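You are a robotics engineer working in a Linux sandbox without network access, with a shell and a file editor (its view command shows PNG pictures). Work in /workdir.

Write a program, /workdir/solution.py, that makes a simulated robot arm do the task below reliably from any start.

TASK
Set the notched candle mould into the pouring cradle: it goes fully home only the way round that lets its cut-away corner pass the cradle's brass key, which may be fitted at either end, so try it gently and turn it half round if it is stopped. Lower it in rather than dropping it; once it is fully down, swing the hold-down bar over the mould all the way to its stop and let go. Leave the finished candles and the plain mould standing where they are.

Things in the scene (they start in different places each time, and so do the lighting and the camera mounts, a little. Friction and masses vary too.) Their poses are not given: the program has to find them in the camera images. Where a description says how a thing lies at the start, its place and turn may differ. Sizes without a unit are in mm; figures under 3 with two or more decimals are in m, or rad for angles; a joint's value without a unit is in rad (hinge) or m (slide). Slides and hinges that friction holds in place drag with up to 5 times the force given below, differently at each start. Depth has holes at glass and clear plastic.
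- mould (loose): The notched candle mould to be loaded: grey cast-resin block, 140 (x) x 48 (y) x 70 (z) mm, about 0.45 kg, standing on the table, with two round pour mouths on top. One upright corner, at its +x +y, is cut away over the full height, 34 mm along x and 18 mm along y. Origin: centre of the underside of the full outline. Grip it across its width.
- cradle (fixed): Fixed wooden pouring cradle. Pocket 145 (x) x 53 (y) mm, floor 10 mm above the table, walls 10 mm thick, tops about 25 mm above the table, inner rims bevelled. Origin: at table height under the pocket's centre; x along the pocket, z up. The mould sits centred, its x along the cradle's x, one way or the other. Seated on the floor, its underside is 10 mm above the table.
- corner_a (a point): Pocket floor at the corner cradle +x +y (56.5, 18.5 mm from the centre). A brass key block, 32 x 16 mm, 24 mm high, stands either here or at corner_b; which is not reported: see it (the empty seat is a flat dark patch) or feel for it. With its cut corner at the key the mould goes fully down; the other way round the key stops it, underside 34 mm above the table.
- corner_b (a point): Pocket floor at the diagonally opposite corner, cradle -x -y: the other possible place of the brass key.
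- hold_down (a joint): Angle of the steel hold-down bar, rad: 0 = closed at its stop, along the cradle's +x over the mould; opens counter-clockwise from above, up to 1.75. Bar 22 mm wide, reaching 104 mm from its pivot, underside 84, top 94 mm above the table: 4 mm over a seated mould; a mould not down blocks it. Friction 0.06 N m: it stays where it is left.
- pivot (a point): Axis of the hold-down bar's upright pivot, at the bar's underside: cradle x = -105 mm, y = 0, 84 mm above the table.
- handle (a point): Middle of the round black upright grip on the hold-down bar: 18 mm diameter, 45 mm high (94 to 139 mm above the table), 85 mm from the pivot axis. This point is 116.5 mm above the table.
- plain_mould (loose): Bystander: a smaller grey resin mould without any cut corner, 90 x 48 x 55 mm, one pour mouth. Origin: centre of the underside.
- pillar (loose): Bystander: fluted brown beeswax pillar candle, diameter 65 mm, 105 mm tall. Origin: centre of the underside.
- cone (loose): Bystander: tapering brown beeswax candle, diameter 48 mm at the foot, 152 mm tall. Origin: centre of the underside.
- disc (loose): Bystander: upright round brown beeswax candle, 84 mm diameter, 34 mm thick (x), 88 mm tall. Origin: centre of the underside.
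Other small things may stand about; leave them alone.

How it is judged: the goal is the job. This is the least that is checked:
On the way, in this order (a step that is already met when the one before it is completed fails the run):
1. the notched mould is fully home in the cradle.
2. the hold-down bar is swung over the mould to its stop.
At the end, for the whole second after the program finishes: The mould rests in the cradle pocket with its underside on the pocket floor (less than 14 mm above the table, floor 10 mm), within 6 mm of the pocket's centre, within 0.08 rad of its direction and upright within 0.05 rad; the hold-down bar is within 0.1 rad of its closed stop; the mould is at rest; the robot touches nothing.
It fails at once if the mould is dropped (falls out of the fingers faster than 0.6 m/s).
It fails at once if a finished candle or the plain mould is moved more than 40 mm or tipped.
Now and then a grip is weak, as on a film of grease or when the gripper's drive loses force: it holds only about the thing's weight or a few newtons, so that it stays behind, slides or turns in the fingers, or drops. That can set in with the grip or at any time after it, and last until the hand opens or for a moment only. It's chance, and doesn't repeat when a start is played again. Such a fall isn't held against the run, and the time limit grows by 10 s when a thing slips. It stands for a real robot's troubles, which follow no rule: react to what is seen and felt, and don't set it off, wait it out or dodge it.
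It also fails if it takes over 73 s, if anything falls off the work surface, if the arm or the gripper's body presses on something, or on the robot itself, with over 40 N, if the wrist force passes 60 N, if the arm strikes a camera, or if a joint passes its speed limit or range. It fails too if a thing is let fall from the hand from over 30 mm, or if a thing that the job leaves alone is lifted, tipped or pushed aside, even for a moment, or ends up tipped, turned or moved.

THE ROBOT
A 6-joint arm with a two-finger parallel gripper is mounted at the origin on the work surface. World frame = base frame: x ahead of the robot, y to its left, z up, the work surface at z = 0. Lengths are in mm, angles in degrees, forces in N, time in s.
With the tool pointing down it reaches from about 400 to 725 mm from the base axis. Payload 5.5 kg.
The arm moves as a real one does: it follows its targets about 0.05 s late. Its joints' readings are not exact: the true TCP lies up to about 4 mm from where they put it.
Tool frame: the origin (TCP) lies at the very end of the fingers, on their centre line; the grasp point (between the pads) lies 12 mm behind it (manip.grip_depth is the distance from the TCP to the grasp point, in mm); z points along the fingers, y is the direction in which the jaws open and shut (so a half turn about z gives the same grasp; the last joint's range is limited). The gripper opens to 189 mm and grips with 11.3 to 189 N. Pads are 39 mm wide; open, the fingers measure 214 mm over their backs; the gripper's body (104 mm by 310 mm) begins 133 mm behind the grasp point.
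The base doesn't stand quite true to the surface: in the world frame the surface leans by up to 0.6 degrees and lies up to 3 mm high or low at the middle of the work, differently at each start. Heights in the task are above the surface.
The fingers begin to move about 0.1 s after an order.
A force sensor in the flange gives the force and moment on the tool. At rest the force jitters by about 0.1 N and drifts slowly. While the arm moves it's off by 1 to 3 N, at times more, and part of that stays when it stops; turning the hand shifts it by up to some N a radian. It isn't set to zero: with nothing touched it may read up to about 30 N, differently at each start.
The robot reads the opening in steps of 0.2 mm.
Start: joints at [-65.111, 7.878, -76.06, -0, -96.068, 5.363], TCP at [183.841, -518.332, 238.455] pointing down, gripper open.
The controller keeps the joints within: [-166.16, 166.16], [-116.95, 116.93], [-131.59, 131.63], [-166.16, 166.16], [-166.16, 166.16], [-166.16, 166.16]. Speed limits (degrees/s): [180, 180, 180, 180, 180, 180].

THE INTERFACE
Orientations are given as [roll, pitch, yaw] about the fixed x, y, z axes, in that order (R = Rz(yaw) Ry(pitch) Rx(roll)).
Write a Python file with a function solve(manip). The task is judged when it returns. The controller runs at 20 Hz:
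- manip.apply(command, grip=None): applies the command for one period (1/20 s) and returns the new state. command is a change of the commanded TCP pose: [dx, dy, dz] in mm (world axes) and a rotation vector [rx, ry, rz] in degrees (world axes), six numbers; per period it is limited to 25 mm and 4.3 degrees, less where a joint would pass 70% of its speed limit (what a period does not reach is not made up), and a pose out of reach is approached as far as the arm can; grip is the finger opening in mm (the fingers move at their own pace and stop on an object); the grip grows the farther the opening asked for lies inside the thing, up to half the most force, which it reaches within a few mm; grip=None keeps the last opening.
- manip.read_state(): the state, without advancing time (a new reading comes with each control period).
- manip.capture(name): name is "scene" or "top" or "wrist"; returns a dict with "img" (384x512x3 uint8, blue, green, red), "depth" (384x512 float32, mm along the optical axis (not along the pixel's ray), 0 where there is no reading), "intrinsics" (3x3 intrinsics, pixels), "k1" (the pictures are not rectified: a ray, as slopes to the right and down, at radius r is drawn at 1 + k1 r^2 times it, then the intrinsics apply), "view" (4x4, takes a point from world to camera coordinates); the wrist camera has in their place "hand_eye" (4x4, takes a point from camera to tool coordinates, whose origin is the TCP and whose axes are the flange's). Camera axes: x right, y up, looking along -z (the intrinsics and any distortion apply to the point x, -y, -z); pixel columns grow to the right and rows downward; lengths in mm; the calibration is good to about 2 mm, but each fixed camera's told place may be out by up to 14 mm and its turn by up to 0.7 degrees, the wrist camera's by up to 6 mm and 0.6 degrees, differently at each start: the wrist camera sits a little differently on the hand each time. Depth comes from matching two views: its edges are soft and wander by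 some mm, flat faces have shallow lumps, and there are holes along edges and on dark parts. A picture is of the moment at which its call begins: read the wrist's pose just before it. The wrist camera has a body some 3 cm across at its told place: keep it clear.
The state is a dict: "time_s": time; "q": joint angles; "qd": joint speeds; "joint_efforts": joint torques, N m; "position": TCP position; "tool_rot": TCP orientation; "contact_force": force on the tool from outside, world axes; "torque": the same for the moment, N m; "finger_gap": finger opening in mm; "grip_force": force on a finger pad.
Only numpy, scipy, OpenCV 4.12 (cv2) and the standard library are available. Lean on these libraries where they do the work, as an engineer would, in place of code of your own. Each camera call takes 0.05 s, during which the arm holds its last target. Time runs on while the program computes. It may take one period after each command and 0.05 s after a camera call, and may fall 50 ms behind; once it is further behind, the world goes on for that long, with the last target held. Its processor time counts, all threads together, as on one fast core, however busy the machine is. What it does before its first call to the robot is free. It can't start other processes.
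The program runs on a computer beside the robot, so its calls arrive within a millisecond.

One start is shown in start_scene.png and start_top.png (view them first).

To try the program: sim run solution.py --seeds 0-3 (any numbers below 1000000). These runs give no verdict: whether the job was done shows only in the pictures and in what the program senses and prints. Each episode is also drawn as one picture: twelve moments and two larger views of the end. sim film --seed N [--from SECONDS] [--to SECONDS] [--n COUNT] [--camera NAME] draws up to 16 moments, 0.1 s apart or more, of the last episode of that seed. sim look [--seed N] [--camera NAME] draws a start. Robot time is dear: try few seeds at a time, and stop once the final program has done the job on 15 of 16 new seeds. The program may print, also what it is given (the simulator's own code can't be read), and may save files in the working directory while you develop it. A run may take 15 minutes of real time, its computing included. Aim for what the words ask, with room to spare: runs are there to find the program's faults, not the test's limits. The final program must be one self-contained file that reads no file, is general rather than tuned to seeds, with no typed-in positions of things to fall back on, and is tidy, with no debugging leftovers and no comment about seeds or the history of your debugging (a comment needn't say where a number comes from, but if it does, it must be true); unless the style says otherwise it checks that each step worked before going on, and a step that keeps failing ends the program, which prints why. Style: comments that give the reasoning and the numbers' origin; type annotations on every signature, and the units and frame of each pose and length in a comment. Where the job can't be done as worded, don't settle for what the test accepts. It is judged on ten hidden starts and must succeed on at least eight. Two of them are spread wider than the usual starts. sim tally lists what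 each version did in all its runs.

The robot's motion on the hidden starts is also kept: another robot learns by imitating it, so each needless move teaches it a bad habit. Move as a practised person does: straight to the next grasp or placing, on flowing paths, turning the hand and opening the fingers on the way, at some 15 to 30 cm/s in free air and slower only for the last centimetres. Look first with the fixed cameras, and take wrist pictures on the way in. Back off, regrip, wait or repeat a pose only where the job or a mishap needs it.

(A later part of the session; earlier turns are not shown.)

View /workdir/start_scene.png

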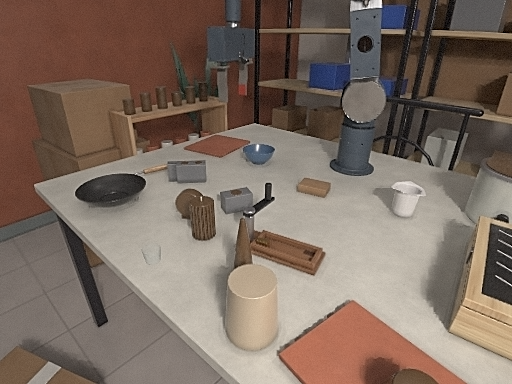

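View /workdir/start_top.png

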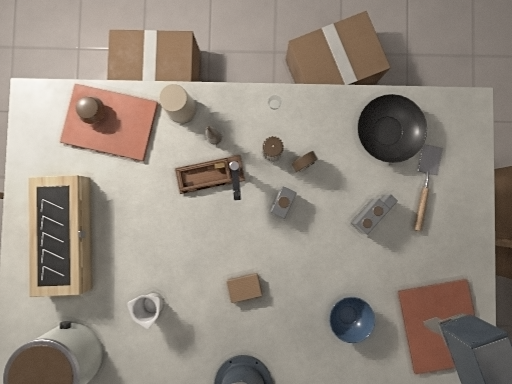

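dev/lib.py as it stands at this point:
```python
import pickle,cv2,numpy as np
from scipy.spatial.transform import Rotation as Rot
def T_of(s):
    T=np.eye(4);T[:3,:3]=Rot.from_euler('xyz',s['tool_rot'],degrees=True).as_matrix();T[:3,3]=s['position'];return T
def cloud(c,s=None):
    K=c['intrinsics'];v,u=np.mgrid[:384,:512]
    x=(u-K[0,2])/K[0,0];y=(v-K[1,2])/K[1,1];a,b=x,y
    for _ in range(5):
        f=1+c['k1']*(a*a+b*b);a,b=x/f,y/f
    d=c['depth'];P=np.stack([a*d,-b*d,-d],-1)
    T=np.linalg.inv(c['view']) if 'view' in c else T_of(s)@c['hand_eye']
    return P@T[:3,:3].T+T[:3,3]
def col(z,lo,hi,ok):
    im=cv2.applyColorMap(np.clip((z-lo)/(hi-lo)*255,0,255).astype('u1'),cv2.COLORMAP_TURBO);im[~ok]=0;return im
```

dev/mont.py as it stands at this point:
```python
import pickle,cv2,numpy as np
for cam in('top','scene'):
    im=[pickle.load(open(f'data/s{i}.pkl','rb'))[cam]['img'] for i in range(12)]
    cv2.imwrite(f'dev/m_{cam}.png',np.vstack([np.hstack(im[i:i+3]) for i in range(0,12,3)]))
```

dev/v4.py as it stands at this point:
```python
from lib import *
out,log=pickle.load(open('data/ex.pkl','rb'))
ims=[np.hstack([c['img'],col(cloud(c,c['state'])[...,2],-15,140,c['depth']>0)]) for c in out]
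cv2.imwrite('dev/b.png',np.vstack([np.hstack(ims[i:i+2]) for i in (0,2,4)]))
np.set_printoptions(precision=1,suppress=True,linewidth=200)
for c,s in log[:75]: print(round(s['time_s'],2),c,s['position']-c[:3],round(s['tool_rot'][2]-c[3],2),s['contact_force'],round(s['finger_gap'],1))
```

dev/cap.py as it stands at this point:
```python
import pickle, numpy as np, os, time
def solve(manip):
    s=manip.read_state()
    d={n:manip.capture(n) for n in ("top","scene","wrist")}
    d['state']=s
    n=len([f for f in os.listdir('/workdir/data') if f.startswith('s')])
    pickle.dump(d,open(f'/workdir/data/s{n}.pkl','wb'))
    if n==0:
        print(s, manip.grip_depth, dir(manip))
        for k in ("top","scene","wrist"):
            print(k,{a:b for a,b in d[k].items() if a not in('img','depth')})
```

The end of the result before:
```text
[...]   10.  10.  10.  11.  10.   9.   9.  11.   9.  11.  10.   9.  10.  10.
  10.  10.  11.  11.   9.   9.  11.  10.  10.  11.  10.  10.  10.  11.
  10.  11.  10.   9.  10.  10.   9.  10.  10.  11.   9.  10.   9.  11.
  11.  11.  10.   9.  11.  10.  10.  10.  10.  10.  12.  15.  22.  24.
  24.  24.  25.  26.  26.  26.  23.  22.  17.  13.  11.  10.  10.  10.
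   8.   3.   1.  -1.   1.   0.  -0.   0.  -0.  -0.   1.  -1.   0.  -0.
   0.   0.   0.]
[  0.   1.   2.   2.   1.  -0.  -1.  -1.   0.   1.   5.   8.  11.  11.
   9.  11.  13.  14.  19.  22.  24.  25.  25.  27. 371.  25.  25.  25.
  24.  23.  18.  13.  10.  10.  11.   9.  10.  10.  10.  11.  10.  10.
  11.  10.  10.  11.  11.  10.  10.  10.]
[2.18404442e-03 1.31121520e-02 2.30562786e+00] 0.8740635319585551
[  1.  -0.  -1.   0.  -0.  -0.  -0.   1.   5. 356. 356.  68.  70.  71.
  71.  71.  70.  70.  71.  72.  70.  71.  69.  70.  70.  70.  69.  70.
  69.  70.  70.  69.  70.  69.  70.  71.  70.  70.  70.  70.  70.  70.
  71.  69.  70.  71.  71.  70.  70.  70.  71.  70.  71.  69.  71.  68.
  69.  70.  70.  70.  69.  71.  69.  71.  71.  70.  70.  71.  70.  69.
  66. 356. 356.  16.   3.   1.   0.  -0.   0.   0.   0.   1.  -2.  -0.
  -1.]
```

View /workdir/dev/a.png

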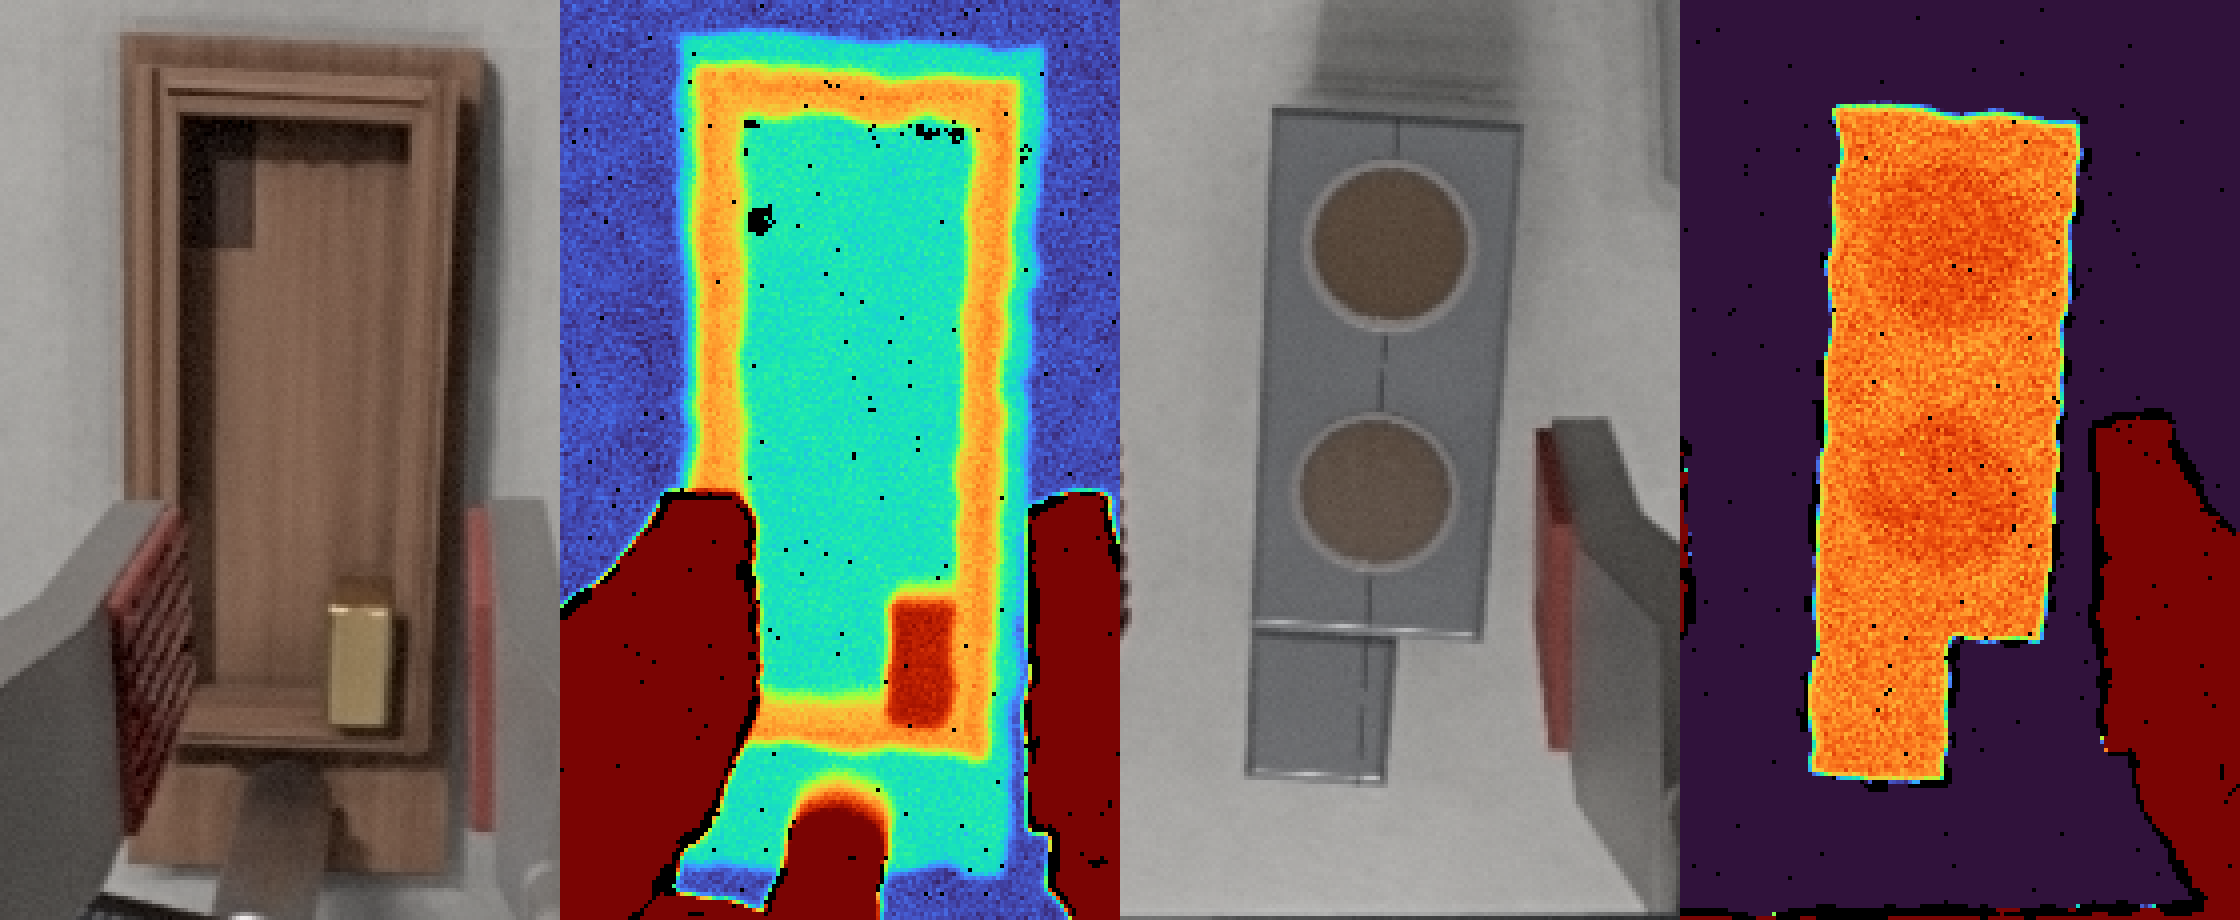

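```bash
cd /workdir; cat > dev/p1.py <<'E'
"""Seat the notched candle mould in its cradle and swing the hold-down bar over it.

The top camera finds the mould, the cradle, the key and the bar, so the mould is
picked up already the right way round. The wrist camera sharpens each pose on the
way in, and the force sensor finds the pocket's floor and the bar's stop.

Conventions: lengths in mm, angles in degrees, forces in N, times in s.
A "frame" is a 4x4 matrix taking a thing's coordinates to world coordinates, unless
another parent is named. A "pose" is the TCP's [x, y, z, roll, pitch, yaw] in the
world. A "height" is measured from the table.
"""
from __future__ import annotations

from dataclasses import dataclass
from functools import lru_cache
from typing import Any, Callable

import cv2
import numpy as np
from scipy.optimize import least_squares
from scipy.spatial.transform import Rotation

Array = np.ndarray
Outline = Callable[[Array], Array]  # (..., 2) points -> signed distance, mm, negative inside

# Sizes from the task, mm, each in the thing's own frame.
MOULD_SIZE = np.array([140.0, 48.0, 70.0])
NOTCH_SIZE = np.array([34.0, 18.0])
POCKET_SIZE = np.array([145.0, 53.0])
WALL = 10.0
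KEY_AT = np.array([56.5, 18.5])
PIVOT_X = -105.0
BAR_LENGTH, BAR_WIDTH, HANDLE_RADIUS = 104.0, 22.0, 85.0
# Heights above the table from the task, mm.
FLOOR_TOP, RIM_TOP, KEY_TOP, BAR_TOP, HANDLE_TOP, TALLEST = 10.0, 25.0, 34.0, 94.0, 139.0, 152.0
BAR_RANGE = 100.0  # degrees, the task's 1.75 rad
# The hand, mm in the tool frame, from the task.
PAD_WIDTH, FINGER_THICKNESS = 39.0, 12.5


class Failure(Exception):
    """A step that cannot be made to work; the message says why."""


# ---------------------------------------------------------------- geometry

def frame(x: float = 0, y: float = 0, z: float = 0,
          roll: float = 0, pitch: float = 0, yaw: float = 0) -> Array:
    """4x4 matrix of a shift (mm) and a turn (degrees about the parent's fixed axes)."""
    matrix = np.eye(4)
    matrix[:3, :3] = Rotation.from_euler("xyz", [roll, pitch, yaw], degrees=True).as_matrix()
    matrix[:3, 3] = x, y, z
    return matrix


def moved(matrix: Array, points: Array) -> Array:
    """Points (..., 3; mm) taken from a frame's own coordinates to its parent's."""
    return points @ matrix[:3, :3].T + matrix[:3, 3]


def heading(matrix: Array) -> float:
    """Direction of a frame's x axis in its parent, seen from above, degrees."""
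    return float(np.degrees(np.arctan2(matrix[1, 0], matrix[0, 0])))


def lean(matrix: Array) -> float:
    """Angle between a frame's z axis and its parent's, degrees."""
    return float(np.degrees(np.arccos(np.clip(matrix[2, 2], -1, 1))))


def wrapped(angle: Array | float) -> Array | float:
    """Degrees brought into -180..180."""
    return (angle + 180) % 360 - 180


def grid(half_x: float, half_y: float, pitch: float) -> Array:
    """(rows, columns, 2) points, mm, covering a rectangle centred on the origin."""
    nx, ny = int(half_x / pitch), int(half_y / pitch)
    return np.stack(np.meshgrid(np.arange(-nx, nx + 1), np.arange(-ny, ny + 1)), -1) * float(pitch)


def turned(points: Array, angle: float) -> Array:
    """Points (..., 2) turned counter-clockwise by an angle in degrees."""
    c, s = np.cos(np.radians(angle)), np.sin(np.radians(angle))
    return points @ np.array([[c, s], [-s, c]])


def rectangle(points: Array, size: Array) -> Array:
    """Signed distance (mm, square-cornered) of points to a centred rectangle."""
    return np.maximum(np.abs(points[..., 0]) - size[0] / 2, np.abs(points[..., 1]) - size[1] / 2)


def mould_outline(points: Array) -> Array:
    """The mould's top face, in the mould's frame."""
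    notch = rectangle(points - MOULD_SIZE[:2] / 2, 2 * NOTCH_SIZE)
    return np.maximum(rectangle(points, MOULD_SIZE[:2]), -notch)


def rim_outline(points: Array) -> Array:
    """The tops of the cradle's walls, in the cradle's frame."""
    return np.abs(rectangle(points, POCKET_SIZE + WALL)) - WALL / 2


def bar_outline(points: Array) -> Array:
    """The bar's top face, with the origin at the pivot and x along the bar."""
    return rectangle(points - [BAR_LENGTH / 2, 0], np.array([BAR_LENGTH, BAR_WIDTH]))


def fit_plane(points: Array, bands: tuple[float, ...]) -> Array:
    """[a, b, c] of z = a x + b y + c through most of the points (n, 3; mm).

    Starts level at the median and refits to the points within each narrower band (mm).
    """
    terms = np.column_stack([points[:, :2], np.ones(len(points))])
    plane = np.array([0, 0, np.median(points[:, 2])])
    for band in bands:
        near = np.abs(points[:, 2] - terms @ plane) < band
        plane = np.linalg.lstsq(terms[near], points[near, 2], rcond=None)[0]
    return plane


def onto_plane(plane: Array) -> Array:
    """Frame lying in the plane z = a x + b y + c, above its parent's origin."""
    slope_x, slope_y = np.degrees(np.arctan(plane[:2]))
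    return frame(z=plane[2], roll=slope_y, pitch=-slope_x)


# ---------------------------------------------------------------- seeing

@lru_cache
def pixel_rays(intrinsics: tuple[float, ...], k1: float, shape: tuple[int, int]) -> Array:
    """Each pixel's ray in camera coordinates, scaled to unit depth."""
    pixels = np.stack(np.meshgrid(np.arange(shape[1]), np.arange(shape[0])), -1).astype(np.float32)
    slopes = cv2.undistortPoints(pixels.reshape(-1, 1, 2), np.reshape(intrinsics, (3, 3)),
                                 np.array([k1, 0, 0, 0])).reshape(*shape, 2)
    return np.dstack([slopes[..., 0], -slopes[..., 1], -np.ones(shape, np.float32)])


def surface_points(shot: dict[str, Any], stride: int, jump: float) -> Array:
    """Every stride-th pixel as a point (n, 3; mm) in camera coordinates.

    Where the depth changes by more than jump (mm) among neighbouring pixels, the
    readings float between an edge and what is behind it; those are left out.
    """
    depth = shot["depth"]
    rays = pixel_rays(tuple(shot["intrinsics"].flat), shot["k1"], depth.shape)
    change = cv2.morphologyEx(cv2.medianBlur(depth, 3), cv2.MORPH_GRADIENT, np.ones((3, 3)))
    some = np.s_[::stride, ::stride]
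    solid = (depth[some] > 0) & (change[some] < jump)
    return rays[some][solid] * depth[some][solid, None]


class View:
    """A depth picture, with its camera turned so that the table comes out level."""

    def __init__(self, shot: dict[str, Any], camera: Array, about: Array) -> None:
        """camera: its frame as told; about: the world point (mm) whose place is trusted most."""
        self.shot = shot
        points = moved(camera, surface_points(shot, 5, 15))
        # The told errors of camera and table put the table within 40 mm of z = 0.
        plane = fit_plane(points[np.abs(points[:, 2]) < 40] - about, (15, 8, 5, 3, 3))
        level = onto_plane(plane * [1, 1, 0]).T
        self.camera = frame(*about) @ level @ frame(*-about) @ camera
        self.table = float(about[2] + plane[2])  # world z, mm

    def points(self, stride: int, jump: float) -> Array:
        """What is seen, as (n, 3) world x, world y and height, mm."""
        return moved(self.camera, surface_points(self.shot, stride, jump)) - [0, 0, self.table]

    def relief(self, face: Array, spots: Array) -> Array:
        """How far (mm) above a frame's xy plane lies what is seen towards each spot on it.

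        spots: (rows, columns, 2), mm in that frame. NaN where there is no reading.
        """
        to_camera = np.linalg.inv(self.camera) @ face
        local = spots @ to_camera[:3, :2].T + to_camera[:3, 3]
        distance = -local[..., 2]
        right, down = local[..., 0] / distance, -local[..., 1] / distance
        bend = 1 + self.shot["k1"] * np.minimum(right ** 2 + down ** 2, 2)
        k = self.shot["intrinsics"]
        depth = cv2.remap(self.shot["depth"], np.float32(k[0, 0] * right * bend + k[0, 2]),
                          np.float32(k[1, 1] * down * bend + k[1, 2]), cv2.INTER_NEAREST)
        camera_height = np.linalg.inv(to_camera)[2, 3]
        return np.where(depth > 0, camera_height * (1 - depth / distance), np.nan)

    def votes(self, face: Array, spots: Array, slack: float) -> Array:
        """Per spot: +1 if a surface lies there within slack (mm), -1 if the camera sees
        past it, 0 if it is hidden or has no reading."""
        relief = self.relief(face, spots)
        return np.float32(np.abs(relief) <= slack) - np.float32(relief < -slack)


def template(outline: Outline, spots: Array) -> Array:
    """Weights that sum a perfect match's votes to 1: half inside, half in a 12 mm border."""
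    distance = outline(spots)
    inside, border = distance < 0, (distance > 2) & (distance < 14)
    return np.float32(inside / inside.sum() - border / border.sum()) / 2


def search(view: View, face: Array, outline: Outline, half_size: tuple[float, float],
           angles: Array, slack: float) -> tuple[Array, float]:
    """Best match of an outline in a frame's xy plane: its frame, and a score up to 1.

    Tries shifts up to half_size (mm in that frame) and the turns given (degrees).
    """
    pitch, reach = 4, 104  # mm; the reach holds the cradle's rim and its border at any turn
    spots = grid(half_size[0] + reach, half_size[1] + reach, pitch)
    votes, patch = view.votes(face, spots, slack), grid(reach, reach, pitch)
    best = (-1.0, (0, 0), 0.0)
    for angle in angles:
        scores = cv2.matchTemplate(votes, template(outline, turned(patch, -angle)), cv2.TM_CCORR)
        _, score, _, where = cv2.minMaxLoc(scores)
        best = max(best, (score, where, angle))
    score, (column, row), angle = best
    return face @ frame(*(spots[row, column] + reach), yaw=angle), score


def refine(view: View, face: Array, outline: Outline, slack: float) -> tuple[Array, float, float]:
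    """Slide and turn a frame (right to some 6 mm) in its plane until its outline fits.

    Single depth edges wander, so the whole outline is fitted at once, along with a
    swelling that takes up the edges' softness. Returns the frame, the share of the
    outline's inside that is seen, and the share of the votes near it that agree.
    """
    spots = grid(96, 52, 1.25)
    spots, votes = spots.reshape(-1, 2), view.votes(face, spots, slack).ravel()

    def distance(fit: Array, at: Array) -> Array:
        return outline(turned(at - fit[:2], -fit[2])) - fit[3]

    fit = np.zeros(4)  # x, y, turn, swelling
    for softness, stride in ((3.0, 3), (1.5, 1)):
        near = np.flatnonzero((np.abs(distance(fit, spots)) < 3 * softness) & (votes != 0))[::stride]
        at, seen = spots[near], votes[near]
        # The fit itself is a weak residual: what the picture doesn't show stays as it was.
        fit = least_squares(lambda f: np.append(np.tanh(distance(f, at) / softness) + seen, 0.3 * f),
                            fit, method="lm", x_scale=1.0, ftol=1e-4, max_nfev=60).x
    final = distance(fit, spots)
    telling = (np.abs(final) > 1.5) & (final < 8) & (votes != 0)
    agreement = np.sum(votes[telling] * final[telling] < 0) / max(telling.sum(), 1)
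    return face @ frame(*fit[:2], yaw=fit[2]), float(np.mean(votes[final < 0] > 0)), float(agreement)


def key_evidence(view: View, cradle: Array) -> float:
    """From +1 (the key is seen at corner a and not at b) to -1 (the reverse)."""
    # The middle of the key's 32 x 16 mm top, which stands 24 mm over an empty seat.
    spots, face = grid(10, 3, 1), cradle @ frame(z=KEY_TOP)
    at_a, at_b = (view.votes(face, spots + side * KEY_AT, 11).mean() for side in (1, -1))
    return float(at_a - at_b) / 2


def bar_angle(view: View, cradle: Array) -> tuple[float, float]:
    """The bar's angle from its stop (degrees) and the score of that match, up to 1."""
    spots = grid(120, 120, 2.5)
    votes = view.votes(cradle @ frame(PIVOT_X, 0, BAR_TOP), spots, 10)
    arm = np.linalg.norm(spots, axis=-1) > BAR_WIDTH  # near the pivot all angles look alike
    spots, votes = spots[arm], votes[arm]
    angles = np.arange(-10, BAR_RANGE + 11, 2.0)
    scores = np.array([votes @ template(bar_outline, turned(spots, -angle)) for angle in angles])
    peak = np.maximum(scores - 0.85 * scores.max(), 0) + 1e-9
    return float(np.average(angles, weights=peak)), float(scores.max())
E
cat > dev/t1.py <<'E'
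import sys,time; sys.path.insert(0,'dev')
from lib import T_of,pickle
from p1 import *
cv2.setNumThreads(1)
np.set_printoptions(precision=1,suppress=True,linewidth=200)
def pr(F): return np.array([*F[:3,3],heading(F)])
for i in range(12):
    d=pickle.load(open(f'data/s{i}.pkl','rb'));c=d['top'];t=time.process_time()
    cam=np.linalg.inv(c['view']);v=View(c,cam,cam[:3,3]);t1=time.process_time()
    m,ms=search(v,frame(520,0,v.table+70),mould_outline,(280,560),np.arange(0,360,10),7)
    m,a,b=refine(v,m,mould_outline,10);t2=time.process_time()
    k,ks=search(v,frame(520,0,v.table+25),rim_outline,(280,560),np.arange(0,180,6),8)
    k,a2,b2=refine(v,k,rim_outline,8);k=k@frame(z=-25);t3=time.process_time()
    bs=[bar_angle(v,k@frame(yaw=y)) for y in(0,180)];t4=time.process_time()
    P=v.points(1,25);L=moved(np.linalg.inv(m),P+[0,0,v.table]);o=(P[:,2]>30)&(P[:,2]<200)&(rectangle(L,MOULD_SIZE)>8)
    print(i,'%.1f'%v.table,pr(m),'%.2f %.2f %.2f'%(ms,a,b),pr(k),'%.2f %.2f %.2f'%(ks,a2,b2),np.round(np.ravel(bs),2).tolist(),'key %.2f'%key_evidence(v,k),'gap %.0f'%rectangle(L[o],MOULD_SIZE).min(),np.diff([t,t1,t2,t3,t4])*1000)
out,log=pickle.load(open('data/ex.pkl','rb'))
for n,c in enumerate(out):
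    T=T_of(c['state']);t=time.process_time();v=View(c,T@c['hand_eye'],T[:3,3])
    if n<3:
        m,ms=search(v,frame(585,-175,v.table+70,yaw=100),mould_outline,(32,32),np.arange(-6,7,6),7);m,a,b=refine(v,m,mould_outline,5);print(v.table,pr(m),ms,a,b,time.process_time()-t)
    else:
        m,ms=search(v,frame(535,290,v.table+25,yaw=70),rim_outline,(32,32),[0],7);m,a,b=refine(v,m,rim_outline,7);k=m@frame(z=-25);print(v.table,pr(m),ms,a,b,time.process_time()-t,key_evidence(v,k),bar_angle(v,k))
E
OMP_NUM_THREADS=1 OPENBLAS_NUM_THREADS=1 python3 dev/t1.py
```

```text
0 9.1 [ 591.3 -180.6   79.1  101.1] 0.78 0.94 0.98 [538.2 294.5   9.1  66.5] 0.71 0.75 0.91 [75.85, 0.63, 16.03, 0.0] key -1.00 gap 34 [21.7 32.9 24.2 13.3]
1 5.2 [490.3 -87.   75.2  19.5] 0.80 0.95 0.99 [613.1 287.1   5.2  70. ] 0.63 0.72 0.88 [87.88, 0.58, 31.66, 0.01] key -0.99 gap 59 [ 2.6 25.6 21.6 12. ]
2 2.9 [ 452.4 -219.6   72.9  132.1] 0.78 0.94 0.97 [572.4 301.5   2.9  93.5] 0.62 0.70 0.89 [87.39, 0.66, 16.99, 0.01] key -1.00 gap 79 [ 2.8 27.6 22.6 12.9]
3 -7.5 [710.5 -16.4  62.5 154.5] 0.80 0.95 0.98 [576.9 297.7  -7.5  70.1] 0.67 0.75 0.89 [91.63, 0.56, 109.99, 0.0] key -0.99 gap 31 [ 2.3 26.7 22.9 13.4]
4 1.1 [ 529.2 -264.8   71.1  121.8] 0.77 0.94 0.98 [538.7 198.8   1.1 112. ] 0.62 0.74 0.86 [86.7, 0.51, 31.48, 0.01] key -1.00 gap 60 [ 2.2 26.1 22.3 12.3]
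5 5.6 [ 575.6 -222.6   75.6  131. ] 0.79 0.92 0.97 [538.  207.8   5.6 102.8] 0.65 0.77 0.91 [77.65, 0.67, 8.05, 0.0] key 1.00 gap 39 [ 2.5 26.8 22.2 12.7]
6 -0.1 [ 513.1 -178.8   69.9   92. ] 0.80 0.95 0.98 [478.  354.3  -0.1  77.2] 0.68 0.73 0.91 [81.35, 0.59, 110.0, 0.01] key -0.98 gap 56 [ 2.5 27.5 22.5 13.1]
7 -5.0 [ 587.1 -314.2   65.   -12.3] 0.79 0.94 0.97 [679.7 162.6  -5.   78.8] 0.73 0.80 0.89 [92.61, 0.56, 79.97, 0.0] key 1.00 gap 61 [ 2.2 26.2 23.  12.4]
8 5.2 [615.2 -57.   75.2 -38.4] 0.75 0.94 0.98 [520.1 192.2   5.2  84.3] 0.74 0.78 0.91 [93.32, 0.59, 60.29, 0.0] key 1.00 gap 18 [ 2.4 28.5 24.2 14.6]
9 -2.7 [ 471.9 -188.5   67.3  110.7] 0.80 0.97 0.99 [643.  109.6  -2.7  69.9] 0.68 0.79 0.89 [79.67, 0.6, 0.0, 0.0] key 1.00 gap 47 [ 2.1 27.2 23.3 13.1]
10 1.1 [667.2 -13.   71.1  97.6] 0.81 0.95 0.99 [576.4 164.7   1.1  71.6] 0.70 0.76 0.88 [89.84, 0.53, 73.35, 0.01] key -1.00 gap 40 [ 2.5 27.2 24.2 14.3]
11 -2.2 [619.8 -88.   67.8 100.4] 0.79 0.95 0.99 [634.1 208.4  -2.2 102.6] 0.66 0.78 0.89 [89.3, 0.59, 58.21, 0.0] key 0.97 gap 76 [ 2.5 28.5 25.2 13.2]
0.5409302495715451 [ 576.6 -174.7   70.5  101.1] 0.7318190336227417 0.7266703478741027 0.9983561643835617 0.02396931000000002
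1.0639307001058853 [ 577.7 -171.1   71.1  101.1] 0.9548572301864624 0.9766050054406964 1.0 0.008089290000000027
1.2418795612980915 [ 577.4 -170.5   71.2  100.9] 0.9408817887306213 0.9719502513892564 0.9998002397123452 0.008379190000000092
2.5592845993038225 [522.5 298.6  27.6  66.9] 0.4095688462257385 0.4684227229450968 0.9895645915797049 0.0065449799999999225 -0.5 (78.75142107083087, 0.7527886629104614)
3.2499296254344188 [521.1 297.8  28.2  67.1] 0.696496844291687 0.9407766990291262 0.9911215799963762 0.0076103300000001095 -0.8537415266036987 (77.00215910889072, 0.7589321136474609)
3.8716514391209955 [519.9 298.1  28.9  67. ] 0.5977221727371216 0.776293251113395 0.9849480602077592 0.007322220000000046 -0.918367326259613 (70.55031109160542, 0.22804848849773407)
```

```bash
cd /workdir; cat > dev/t2.py <<'E'
import sys,time; sys.path.insert(0,'dev')
from lib import T_of,pickle
from p1 import *
np.set_printoptions(precision=1,suppress=True,linewidth=200)
R=[]
def cal(c,gap):
    P=moved(c['hand_eye'],surface_points(c,1,15));x,y,z=P.T
    pad=(np.abs(z+25)<12)&(np.abs(x)<10)&(np.abs(np.abs(y)-gap/2)<12)
    ys=[np.median(y[pad&(y*s>0)]) for s in(-1,1)];dy=np.mean(ys)
    depth=np.abs(y-dy)-gap/2
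    fr=(np.abs(z+30)<20)&(depth>4)&(depth<11)&(x>5)
    fr2=(np.abs(z+90)<30)&(depth>11)&(depth<18)&(x>5)
    face=(np.abs(z+25)<12)&(np.abs(depth)<1.5)
    pz=(np.abs(x)<10)&(np.abs(depth)<1.2)&(z>-70)&(z<0)&(y>0)
    return [dy,ys[1]-ys[0]-gap,np.median(x[fr&(y<0)]),np.median(x[fr&(y>0)]),np.median(x[fr2]),np.mean(np.percentile(x[face],[3,97])),np.percentile(z[pz],3),fr.sum()]
for i in range(12):
    d=pickle.load(open(f'data/s{i}.pkl','rb'));R.append(cal(d['wrist'],d['state']['finger_gap']));print(i,np.array(R[-1]))
print(np.mean(R,0))
out,log=pickle.load(open('data/ex.pkl','rb'))
for c in out: print(np.array(cal(c,c['state']['finger_gap'])))
E
python3 dev/t2.py
```

```text
0 [  0.4   1.3  14.9  15.6  15.6  -2.6 -47.5 450. ]
1 [  0.6   0.1  14.8  14.   14.1  -2.8 -47.2 363. ]
2 [ -0.9   0.3  18.7  19.1  19.1   1.2 -49.3 400. ]
3 [ -0.5  -0.5  19.4  20.6  21.    2.6 -43.8 373. ]
4 [ -5.1   0.9  15.7  16.4  16.3  -1.8 -47.  411. ]
5 [ -2.9   1.4  17.4  16.7  16.4  -0.4 -47.4 445. ]
6 [ -2.   -0.1  17.3  18.7  19.3   0.3 -49.5 375. ]
7 [  0.7  -0.4  23.8  22.6  23.1   6.1 -45.6 330. ]
8 [  1.    0.6  17.7  18.4  18.7   0.5 -51.2 371. ]
9 [  1.7   0.4  13.9  14.2  14.1  -3.3 -46.2 396. ]
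10 [ -4.9  -0.5  15.1  16.2  15.9  -1.6 -45.  364. ]
11 [  1.8   0.4  19.4  19.6  18.9   1.9 -48.4 354. ]
[ -0.8   0.3  17.3  17.7  17.7  -0.  -47.4 386. ]
[  0.5  -0.1  15.4  15.9  15.3  -1.4 -48.1 457. ]
[  0.7   0.1  15.3  15.7  15.4  -1.  -48.5 451. ]
[  0.9   0.6  15.5  15.4  15.3  -1.1 -48.3 448. ]
[  1.4   1.5  15.3  15.6  15.5  -0.8 -48.7 459. ]
[  1.3   1.6  15.4  15.4  15.4  -1.5 -48.5 470. ]
numpy/_core/fromnumeric.py:3860: RuntimeWarning: Mean of empty slice.
  return _methods._mean(a, axis=axis, dtype=dtype,
numpy/_core/_methods.py:144: RuntimeWarning: invalid value encountered in scalar divide
  ret = ret.dtype.type(ret / rcount)
Traceback (most recent call last):
  File "/workdir/dev/t2.py", line 20, in <module>
    for c in out: print(np.array(cal(c,c['state']['finger_gap'])))
                                 ~~~^^^^^^^^^^^^^^^^^^^^^^^^^^^^
  File "/workdir/dev/t2.py", line 15, in cal
    return [dy,ys[1]-ys[0]-gap,np.median(x[fr&(y<0)]),np.median(x[fr&(y>0)]),np.median(x[fr2]),np.mean(np.percentile(x[face],[3,97])),np.percentile(z[pz],3),fr.sum()]
                                                                                                       ~~~~~~~~~~~~~^^^^^^^^^^^^^^^^
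IndexError: index -1 is out of bounds for axis 0 with size 0
```

```bash
cd /workdir; cat > dev/p2.py <<'E'


def hand_eye_offset(shot: dict[str, Any], gap: float) -> Array:
    """Shift (tool frame, mm) that puts the open fingers, as the wrist camera sees them,
    where they really are. It cancels the camera's mounting error around the TCP."""
    front, pad_top = 17.7, -47.4  # tool x and z, mm: means of what is measured here over many mountings
    x, y, z = moved(shot["hand_eye"], surface_points(shot, 1, 15)).T
    pads = (np.abs(z + 25) < 12) & (np.abs(x) < 10) & (np.abs(np.abs(y) - gap / 2) < 12)
    middle = (np.median(y[pads & (y > 0)]) + np.median(y[pads & (y < 0)])) / 2
    behind_pad = np.abs(y - middle) - gap / 2
    fronts = (np.abs(z + 30) < 20) & (np.abs(behind_pad - 7.5) < 3.5) & (x > 5)
    smooth_pad = (np.abs(z + 35) < 35) & (np.abs(behind_pad) < 1.2) & (np.abs(x) < 10) & (y > 0)
    return np.array([front - np.median(x[fronts]), -middle, pad_top - np.percentile(z[smooth_pad], 3)])


def measure_mould(view: View, guess: Array, spread: float) -> Array | None:
    """The mould's frame, given one that is right to about spread (mm); None if it isn't there."""
    top = guess @ frame(z=MOULD_SIZE[2])
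    if spread > 6:
        top, _ = search(view, top, mould_outline, (spread, spread), np.array([-6, 0, 6]), 10)
    spots = grid(60, 16, 2)
    for bands in ((15, 8, 4), (3, 2)):
        relief = view.relief(top, spots)
        on_top = (np.abs(relief) < 45) & (mould_outline(spots) < -6)
        if on_top.sum() < 150:
            return None
        top = top @ onto_plane(fit_plane(np.column_stack([spots[on_top], relief[on_top]]), bands))
    top, seen, agreement = refine(view, top, mould_outline, 6)
    return top @ frame(z=-MOULD_SIZE[2]) if seen > 0.4 and agreement > 0.93 else None


def measure_cradle(view: View, guess: Array) -> Array | None:
    """The cradle's frame, given one right to some 20 mm; None if too little of it shows."""
    rim = frame(*guess[:2, 3], view.table + RIM_TOP, yaw=heading(guess))
    rim, _ = search(view, rim, rim_outline, (20, 20), np.array([0]), 7)
    rim, seen, agreement = refine(view, rim, rim_outline, 7)
    # Side walls alone would leave the place along the pocket open.
    end_wall = max(view.votes(rim, grid(2, 20, 1) + [side * (POCKET_SIZE[0] + WALL) / 2, 0], 7).mean()
                   for side in (1, -1))
    debug('  cradle', seen, agreement, end_wall, rim[:3,3], heading(rim))
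    return rim @ frame(z=-RIM_TOP) if seen > 0.2 and agreement > 0.9 and end_wall > 0.6 else None


# ---------------------------------------------------------------- moving

PERIOD = 0.05
ACROSS_SPEED, LIFT_SPEED, TURN_SPEED = 270.0, 190.0, 80.0  # mm/s, mm/s, degrees/s (86 is the limit)
RAMP = 0.4  # s to reach full speed: about 1 m/s^2
WRIST_RANGE = 162.0  # degrees: the last joint's 166, less what Arm.wrist_angle may be out by


def stroke(duration: float, ramp: float = RAMP) -> Array:
    """Share of a move made in each period, for a move that would take duration (s) at
    full speed but eases in and out over ramp (s)."""
    ramp = min(ramp, np.sqrt(duration * ramp))
    count = max(int(np.ceil((max(duration, ramp) + ramp) / PERIOD)), 3)
    speed = tukey(count + 2, min(2 * ramp / (count * PERIOD), 1) or 1)[1:-1]
    return speed / speed.sum()


class Arm:
    """Sends a plan of pose steps, one per period. Strokes added to the plan overlap with
    what is in it, so corners come out round and a new measurement bends the path under way."""

    def __init__(self, manip: Any) -> None:
        self.manip = manip
        self.state = manip.read_state()
        self.command = self.pose  # the pose last sent
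        self.plan = np.zeros((0, 6))
        self.opening = float(self.state["finger_gap"])  # mm, as asked of the fingers
        self.forces = deque([self.state["contact_force"]] * 8, maxlen=8)  # world axes, N

    @property
    def pose(self) -> Array:
        """The measured pose."""
        return np.concatenate([self.state["position"], self.state["tool_rot"]])

    @property
    def goal(self) -> Array:
        """The pose at which the plan ends."""
        return self.command + self.plan.sum(axis=0)

    def wrist_angle(self, pose: Array) -> float:
        """The last joint's angle (degrees) at a pose: with the tool down it is the first
        joint's angle less the yaw, as the start's joints and yaw show."""
        here = self.state["position"]
        swing = np.degrees(np.arctan2(pose[1], pose[0]) - np.arctan2(here[1], here[0]))
        return float(self.state["q"][0] + swing - pose[5])

    def pose_of(self, tool: Array) -> Array:
        """A tool frame as a pose, with the yaw's whole turns chosen to suit the last joint."""
        pose = np.concatenate([tool[:3, 3], Rotation.from_matrix(tool[:3, :3]).as_euler("xyz", degrees=True)])
        pose[3] = self.command[3] + wrapped(pose[3] - self.command[3])
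        pose[5] += 360 * round(self.wrist_angle(pose) / 360)
        return pose

    def add(self, steps: Array, start: int = 0) -> None:
        """Lay pose steps (n, 6) over the plan, start periods from now."""
        self.plan = np.pad(self.plan, ((0, max(start + len(steps) - len(self.plan), 0)), (0, 0)))
        self.plan[start:start + len(steps)] += steps

    def steer(self, goal: Array, speed: float = 100.0) -> None:
        """Bend the plan, from now on and at up to speed (mm/s), so that it ends at the pose goal."""
        change = goal - self.goal
        duration = max(np.linalg.norm(change[:3]) / speed, np.abs(change[3:]).max() / 30)
        self.add(np.outer(stroke(duration), change))

    def step(self) -> None:
        """One control period."""
        target = self.command + self.plan[:1].sum(axis=0)
        self.plan = self.plan[1:]
        before, after = Rotation.from_euler("xyz", [self.command[3:], target[3:]], degrees=True)
        turn = (after * before.inv()).as_rotvec(degrees=True)
        self.state = self.manip.apply([*(target - self.command)[:3], *turn], self.opening)
        self.command = target
        self.forces.append(self.state["contact_force"])

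    def run(self, leave: int = 0, until: Callable[[], bool] = bool) -> bool:
        """Follow the plan until leave periods of it are left; True if until came true first."""
        while len(self.plan) > leave:
            self.step()
            if until():
                return True
        return False

    def wait(self, duration: float, until: Callable[[], bool] = bool) -> bool:
        """Go on for duration (s) at most; True if until came true first."""
        count = round(duration / PERIOD)
        self.add(np.zeros((count, 6)))
        met = self.run(len(self.plan) - count, until)
        moving = np.flatnonzero(self.plan.any(axis=1))
        self.plan = self.plan[:moving[-1] + 1 if len(moving) else 0]
        return met

    def brake(self) -> None:
        """Replace the plan by a smooth stop."""
        self.plan = np.outer([0.8, 0.55, 0.3, 0.1], self.plan[:1].sum(axis=0))

    def resistance(self, direction: Array) -> float:
        """Force (N) newly met against a unit world direction. The sensor's zero wanders,
        so it is taken from the last 0.4 s."""
        along = -np.array(self.forces) @ direction
        return float(along[-1] - np.median(along[:-1]))

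    def feel(self, direction: Array, force: float) -> bool:
        """Follow the plan until force (N) is met against a unit world direction; False if never."""
        if not self.run(until=lambda: self.resistance(direction) > force):
            return False
        # The target runs ahead of the arm; pulling it back keeps the force from building up.
        lead = (self.command - self.pose)[:3] @ direction
        self.plan = np.array([[*(-max(lead - 0.2, 0) * direction), 0, 0, 0]])
        self.run()
        return True

    def travel(self, goal: Array, floor: Callable[[Array], float]) -> int:
        """Plan up, across and down to the pose goal, as overlapped as floor allows.

        floor gives the lowest safe TCP world z (mm) at a pose. Returns how many periods
        of the plan will be left when the move across is over.
        """
        start = self.goal
        change = (goal - start) * [1, 1, 0, 1, 1, 1]
        across = stroke(max(np.linalg.norm(change[:2]) / ACROSS_SPEED, np.linalg.norm(change[3:]) / TURN_SPEED))
        done = np.cumsum(across)
        # Within 3 mm of either end, counting the turn at the mould's tip, it is a plain lift.
        length = np.linalg.norm(change[:2]) + np.radians(abs(change[5])) * MOULD_SIZE[0] / 2
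        need = np.array([floor(start + share * change) if 3 < share * length < length - 3 else -np.inf
                         for share in done])
        apex = max(start[2], goal[2], need.max())
        up, down = stroke((apex - start[2]) / LIFT_SPEED), stroke((apex - goal[2]) / LIFT_SPEED)

        def clear(delay: int, shares: Array, first: float, last: float) -> bool:
            """Whether a stroke from z first to last (mm), begun delay periods after the move across, is safe."""
            z = first + (last - first) * np.interp(np.arange(len(need)) - delay + 1,
                                                   np.arange(len(shares) + 1), np.append(0, np.cumsum(shares)))
            return bool(np.all(z >= need - 0.01))

        head = next(n for n in count() if clear(-n, up, start[2], apex))
        # The way down doesn't end before the move across does.
        lag = next(n for n in count(max(len(across) - len(down), len(up) - head if apex > start[2] else 0, 0))
                   if clear(n, down, apex, goal[2]))
        rise = np.eye(6)[2]
        self.add(np.outer(up, rise * (apex - start[2])))
        self.add(np.outer(across, change), head)
        self.add(np.outer(down, rise * (goal[2] - apex)), head + lag)
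        return len(self.plan) - head - len(across)


# ---------------------------------------------------------------- the job

DOWN = np.array([0.0, 0.0, -1.0])
GRIP_HEIGHT = 30.0  # mm of TCP over the mould's underside: clears the cradle's walls by 15 mm
BALANCE_X = -5.0  # mm: the notch puts the mould's centre of mass here
SQUEEZE = MOULD_SIZE[1] - 10  # mm asked of the fingers: well inside the mould, for the full grip
TOUCH = 7.0  # N: above the sensor's 3 N in motion


class Slip(Exception):
    """The mould is not where it should be in the fingers."""


class Job:
    def __init__(self, manip: Any) -> None:
        self.manip, self.arm = manip, Arm(manip)
        self.hand_eye = np.eye(4)
        self.held = None
        shot = manip.capture("top")
        camera = np.linalg.inv(shot["view"])
        view = View(shot, camera, camera[:3, 3])
        # World z of the table, mm. The wrist camera, which is the better judge, keeps it up to date.
        self.table = 0.0
        to_world = frame(z=-view.table)

        # A rectangle ahead of the robot that holds its 725 mm reach.
        centre, half = np.array([500.0, 0.0]), (280, 640)
        top, score = search(view, frame(*centre, view.table + MOULD_SIZE[2]), mould_outline, half,
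                            np.arange(0, 360, 10), 7)
        if score < 0.55:
            raise Failure("the top camera does not show the notched mould")
        self.mould = to_world @ refine(view, top, mould_outline, 10)[0] @ frame(z=-MOULD_SIZE[2])
        rim, score = search(view, frame(*centre, view.table + RIM_TOP), rim_outline, half, np.arange(0, 180, 6), 8)
        cradle = refine(view, rim, rim_outline, 8)[0] @ frame(z=-RIM_TOP)
        cradle = max(cradle, cradle @ frame(yaw=180), key=lambda end: bar_angle(view, end)[1])
        self.bar, bar_score = bar_angle(view, cradle)
        if score < 0.4 or bar_score < 0.25:
            raise Failure("the top camera does not show the cradle and its bar")
        self.cradle = to_world @ cradle
        self.key_at_a = key_evidence(view, cradle) > 0

        points = view.points(1, 40)
        others = rectangle(moved(np.linalg.inv(self.mould), points), MOULD_SIZE) > 10
        self.obstacles = points[others & (points[:, 2] > 15) & (points[:, 2] < 200)]
        # Thin tips read low, so whatever stands out above the bar counts as the tallest candle.
        self.obstacles[self.obstacles[:, 2] > 115, 2] = TALLEST

        shot = manip.capture("wrist")
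        self.hand_eye = frame(*hand_eye_offset(shot, self.arm.state["finger_gap"])) @ shot["hand_eye"]
        debug('top', self.mould[:3,3], heading(self.mould), self.cradle[:3,3], heading(self.cradle), self.bar, self.key_at_a, self.hand_eye[:3,3]-shot['hand_eye'][:3,3])

    def look(self) -> tuple[View, Array]:
        """A wrist picture and the tool's frame at its moment."""
        self.arm.state = self.manip.read_state()
        tool = frame(*self.arm.pose)
        shot = self.manip.capture("wrist")
        if len(self.arm.plan):
            self.arm.step()
        view = View(shot, tool @ self.hand_eye, tool[:3, 3])
        self.table = view.table
        debug('look', self.arm.state['time_s'], tool[:3,3], view.table)
        return view, tool

    def floor(self, pose: Array) -> float:
        """Lowest TCP world z (mm) at which the hand and its load may pass a pose."""
        near = self.obstacles[np.abs(self.obstacles[:, :2] - pose[:2]).max(axis=1) < 190]
        local = turned(near[:, :2] - pose[:2], -pose[5])
        # (size along tool x and y, how far its underside is above the TCP), mm
        parts = [((PAD_WIDTH, self.arm.opening + 48), 0.0), ((104, 310), 144.0)]
        if self.held is not None:
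            parts.append((MOULD_SIZE[:2] + 2 * np.abs(self.held[:2, 3]), -self.held[2, 3]))
        tops = [near[rectangle(local, size) < 18, 2].max(initial=0) - above for size, above in parts]
        return self.table + max(*tops, FLOOR_TOP + MOULD_SIZE[2]) + 22

    def seat(self) -> Array:
        return self.cradle @ frame(z=FLOOR_TOP, yaw=0 if self.key_at_a else 180)

    def choose_side(self) -> float:
        arm = self.arm
        options = []
        for side in (0, 180):
            grip = frame(z=GRIP_HEIGHT, roll=180, yaw=side)
            pick, place = arm.pose_of(self.mould @ grip), arm.pose_of(self.seat() @ grip)
            beyond = [max(abs(arm.wrist_angle(pose)) - WRIST_RANGE, 0) for pose in (pick, place)]
            options.append((*beyond, abs(pick[5] - arm.command[5]) + abs(place[5] - pick[5]), side))
        return min(options)[-1]

    def pick(self) -> None:
        arm = self.arm
        side = self.choose_side()
        grip = frame(BALANCE_X, 0, GRIP_HEIGHT, roll=180, yaw=side)
        arm.opening = 68.0
        descent = arm.travel(arm.pose_of(self.mould @ grip), lambda pose: self.floor(pose) + 20)
        for k, ahead in enumerate((11, 2)):
            arm.run(descent + ahead)
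            view, _ = self.look()
            guess = frame(*self.mould[:2, 3], view.table, yaw=heading(self.mould))
            found = measure_mould(view, guess, 32)
            debug('  mould', None if found is None else (found[:3,3], heading(found), lean(found)))
            if found is not None:
                shift = found[:2, 3] - self.mould[:2, 3]
                self.obstacles[:, :2] += shift
                self.cradle[:2, 3] += shift
                self.mould = frame(*found[:2, 3], view.table, yaw=heading(found))
                arm.steer(arm.pose_of(self.mould @ grip))
        arm.run(2)
        arm.opening = SQUEEZE
        arm.wait(1.0, lambda: arm.state["grip_force"] > 50)
        self.held = np.linalg.inv(frame(*arm.pose)) @ self.mould
        debug('held', self.held[:3,3], heading(self.held))

    def check_hold(self) -> View:
        view, tool = self.look()
        found = measure_mould(view, tool @ self.held, 0)
        if found is None:
            raise Slip
        held = np.linalg.inv(tool) @ found
        debug('  held', held[:3,3], Rotation.from_matrix(held[:3,:3]).as_euler('xyz',degrees=True))
        self.held[:3, 3] = held[:3, 3]
        return view

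    def place(self) -> None:
        arm = self.arm
        def above(height): return arm.pose_of(frame(z=height) @ self.seat() @ np.linalg.inv(self.held))
        z0 = arm.pose[2]
        descent = arm.travel(above(32), self.floor)
        arm.run(until=lambda: arm.pose[2] > z0 + 15)
        self.check_hold()
        for leave in (descent + 12, descent, 5):
            arm.run(leave)
            view = self.check_hold()
            found = measure_cradle(view, self.cradle)
            if found is not None:
                self.cradle = found
                debug('  key', key_evidence(view, found), bar_angle(view, found))
            arm.steer(above(32))
        arm.run(3)
        arm.add(np.outer(stroke(36 / 30, 0.15), [0, 0, -36, 0, 0, 0]))
        touched = arm.feel(DOWN, TOUCH)
        debug('touch', touched, arm.pose - above(0))
        view = self.check_hold()
        arm.opening = 62.0
        arm.wait(0.6, lambda: arm.state["finger_gap"] > 54)
        self.held = None

    def close_bar(self) -> None:
        arm = self.arm
        def at(angle, side): return arm.pose_of(self.cradle @ frame(PIVOT_X, yaw=angle) @ frame(HANDLE_RADIUS, 0, 106, roll=180, yaw=side))
        options = []
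        for side in (0, 180):
            start, end = at(self.bar, side), at(0, side)
            ok = abs(start[5]-end[5]-self.bar) < 90 and max(abs(arm.wrist_angle(p)) for p in (start,end)) < WRIST_RANGE
            options.append((not ok, abs(start[5]-arm.command[5]), side))
        side = min(options)[-1]
        descent = arm.travel(at(self.bar, side), self.floor)
        arm.run(descent + 3)
        view, _ = self.look()
        debug('  bar', bar_angle(view, self.cradle))
        found = measure_mould(view, self.seat(), 8)
        debug('  mould', None if found is None else ((np.linalg.inv(self.seat())@found)[:3,3], heading(found), lean(found)))
        arm.run(3)
        arm.opening = 19.0
        arm.wait(1.0, lambda: arm.state["finger_gap"] < 22)
        fast, slow = stroke((self.bar - 5) / 75) * (self.bar - 5), stroke(12 / 15, 0.15) * 12
        swing = np.zeros(len(fast) + len(slow) - 3)
        swing[:len(fast)] += fast
        swing[-len(slow):] += slow
        arm.add(np.diff([at(self.bar - a, side) for a in np.append(0, np.cumsum(swing))], axis=0))
        arm.run(len(slow))
        touched = arm.feel(-self.cradle[:3, 1], TOUCH)
        debug('stop', touched, moved(np.linalg.inv(self.cradle), arm.pose[:3]))
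        arm.opening = 50.0
        arm.wait(0.6, lambda: arm.state["finger_gap"] > 26)
        arm.steer(arm.goal + [0, 0, 60, 0, 0, 0], LIFT_SPEED)
        arm.run()
        view, _ = self.look()
        debug('  bar', bar_angle(view, self.cradle))


def debug(*a):
    with np.printoptions(precision=2, suppress=True):
        print(*[round(x, 2) if isinstance(x, float) else x for x in a])


def solve(manip: Any) -> None:
    job = Job(manip)
    job.pick()
    job.place()
    job.close_bar()
E
sed -i 's/^from dataclasses import dataclass/from collections import deque/; s/^from functools import lru_cache/from functools import lru_cache\nfrom itertools import count/; s/^from scipy.spatial.transform/from scipy.signal.windows import tukey\nfrom scipy.spatial.transform/' dev/p1.py
cat > dev/tail.py <<'E'


_solve = solve
def solve(manip):
    import pickle, os, traceback
    class P:
        log=[];shots=[]
        grip_depth=manip.grip_depth
        def read_state(s): return manip.read_state()
        def apply(s,c,grip=None):
            st=manip.apply(c,grip); s.log.append((np.array(c),grip,st)); return st
        def capture(s,n):
            st=manip.read_state(); c=manip.capture(n); s.shots.append((n,st,c)); return c
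    p=P()
    try: _solve(p)
    except Exception: print(traceback.format_exc())
    n=len([f for f in os.listdir('/workdir/data') if f.startswith('r')])
    print('saved r%d'%n, 't=%.2f'%manip.read_state()['time_s'])
    pickle.dump((p.log,p.shots),open(f'/workdir/data/r{n}.pkl','wb'))
E
cat > dev/show.py <<'E'
import sys;from lib import *
log,shots=pickle.load(open(f'data/r{sys.argv[1]}.pkl','rb'))
np.set_printoptions(precision=1,suppress=True,linewidth=220)
a,b=(float(sys.argv[2]),float(sys.argv[3])) if len(sys.argv)>2 else (0,0)
cmd=shots[0][1]['position'].copy()
for c,g,s in log:
    cmd+=c[:3]
    if a<=s['time_s']<=b: print('%.2f'%s['time_s'],c[[0,1,2,5]],s['position'],'e',s['position']-cmd,'F',s['contact_force'],'g %.1f %.1f %.1f'%(g,s['finger_gap'],s['grip_force']))
ims=[]
for n,s,c in shots[2:]:
    im=np.hstack([c['img'],col(cloud(c,s)[...,2],-15,200,c['depth']>0)[:,100:400]]);cv2.putText(im,'%.2f'%s['time_s'],(5,20),0,.7,(0,0,255),2);ims.append(im)
while len(ims)%3: ims.append(ims[0]*0)
im=np.vstack([np.hstack(ims[i:i+3]) for i in range(0,len(ims),3)])
cv2.imwrite('dev/a.png',cv2.resize(im,None,fx=.8,fy=.8,interpolation=cv2.INTER_AREA))
E
cat dev/p1.py dev/p2.py dev/tail.py > dev/run.py; sim run dev/run.py --seeds 0; python3 dev/show.py 0 0 30
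```

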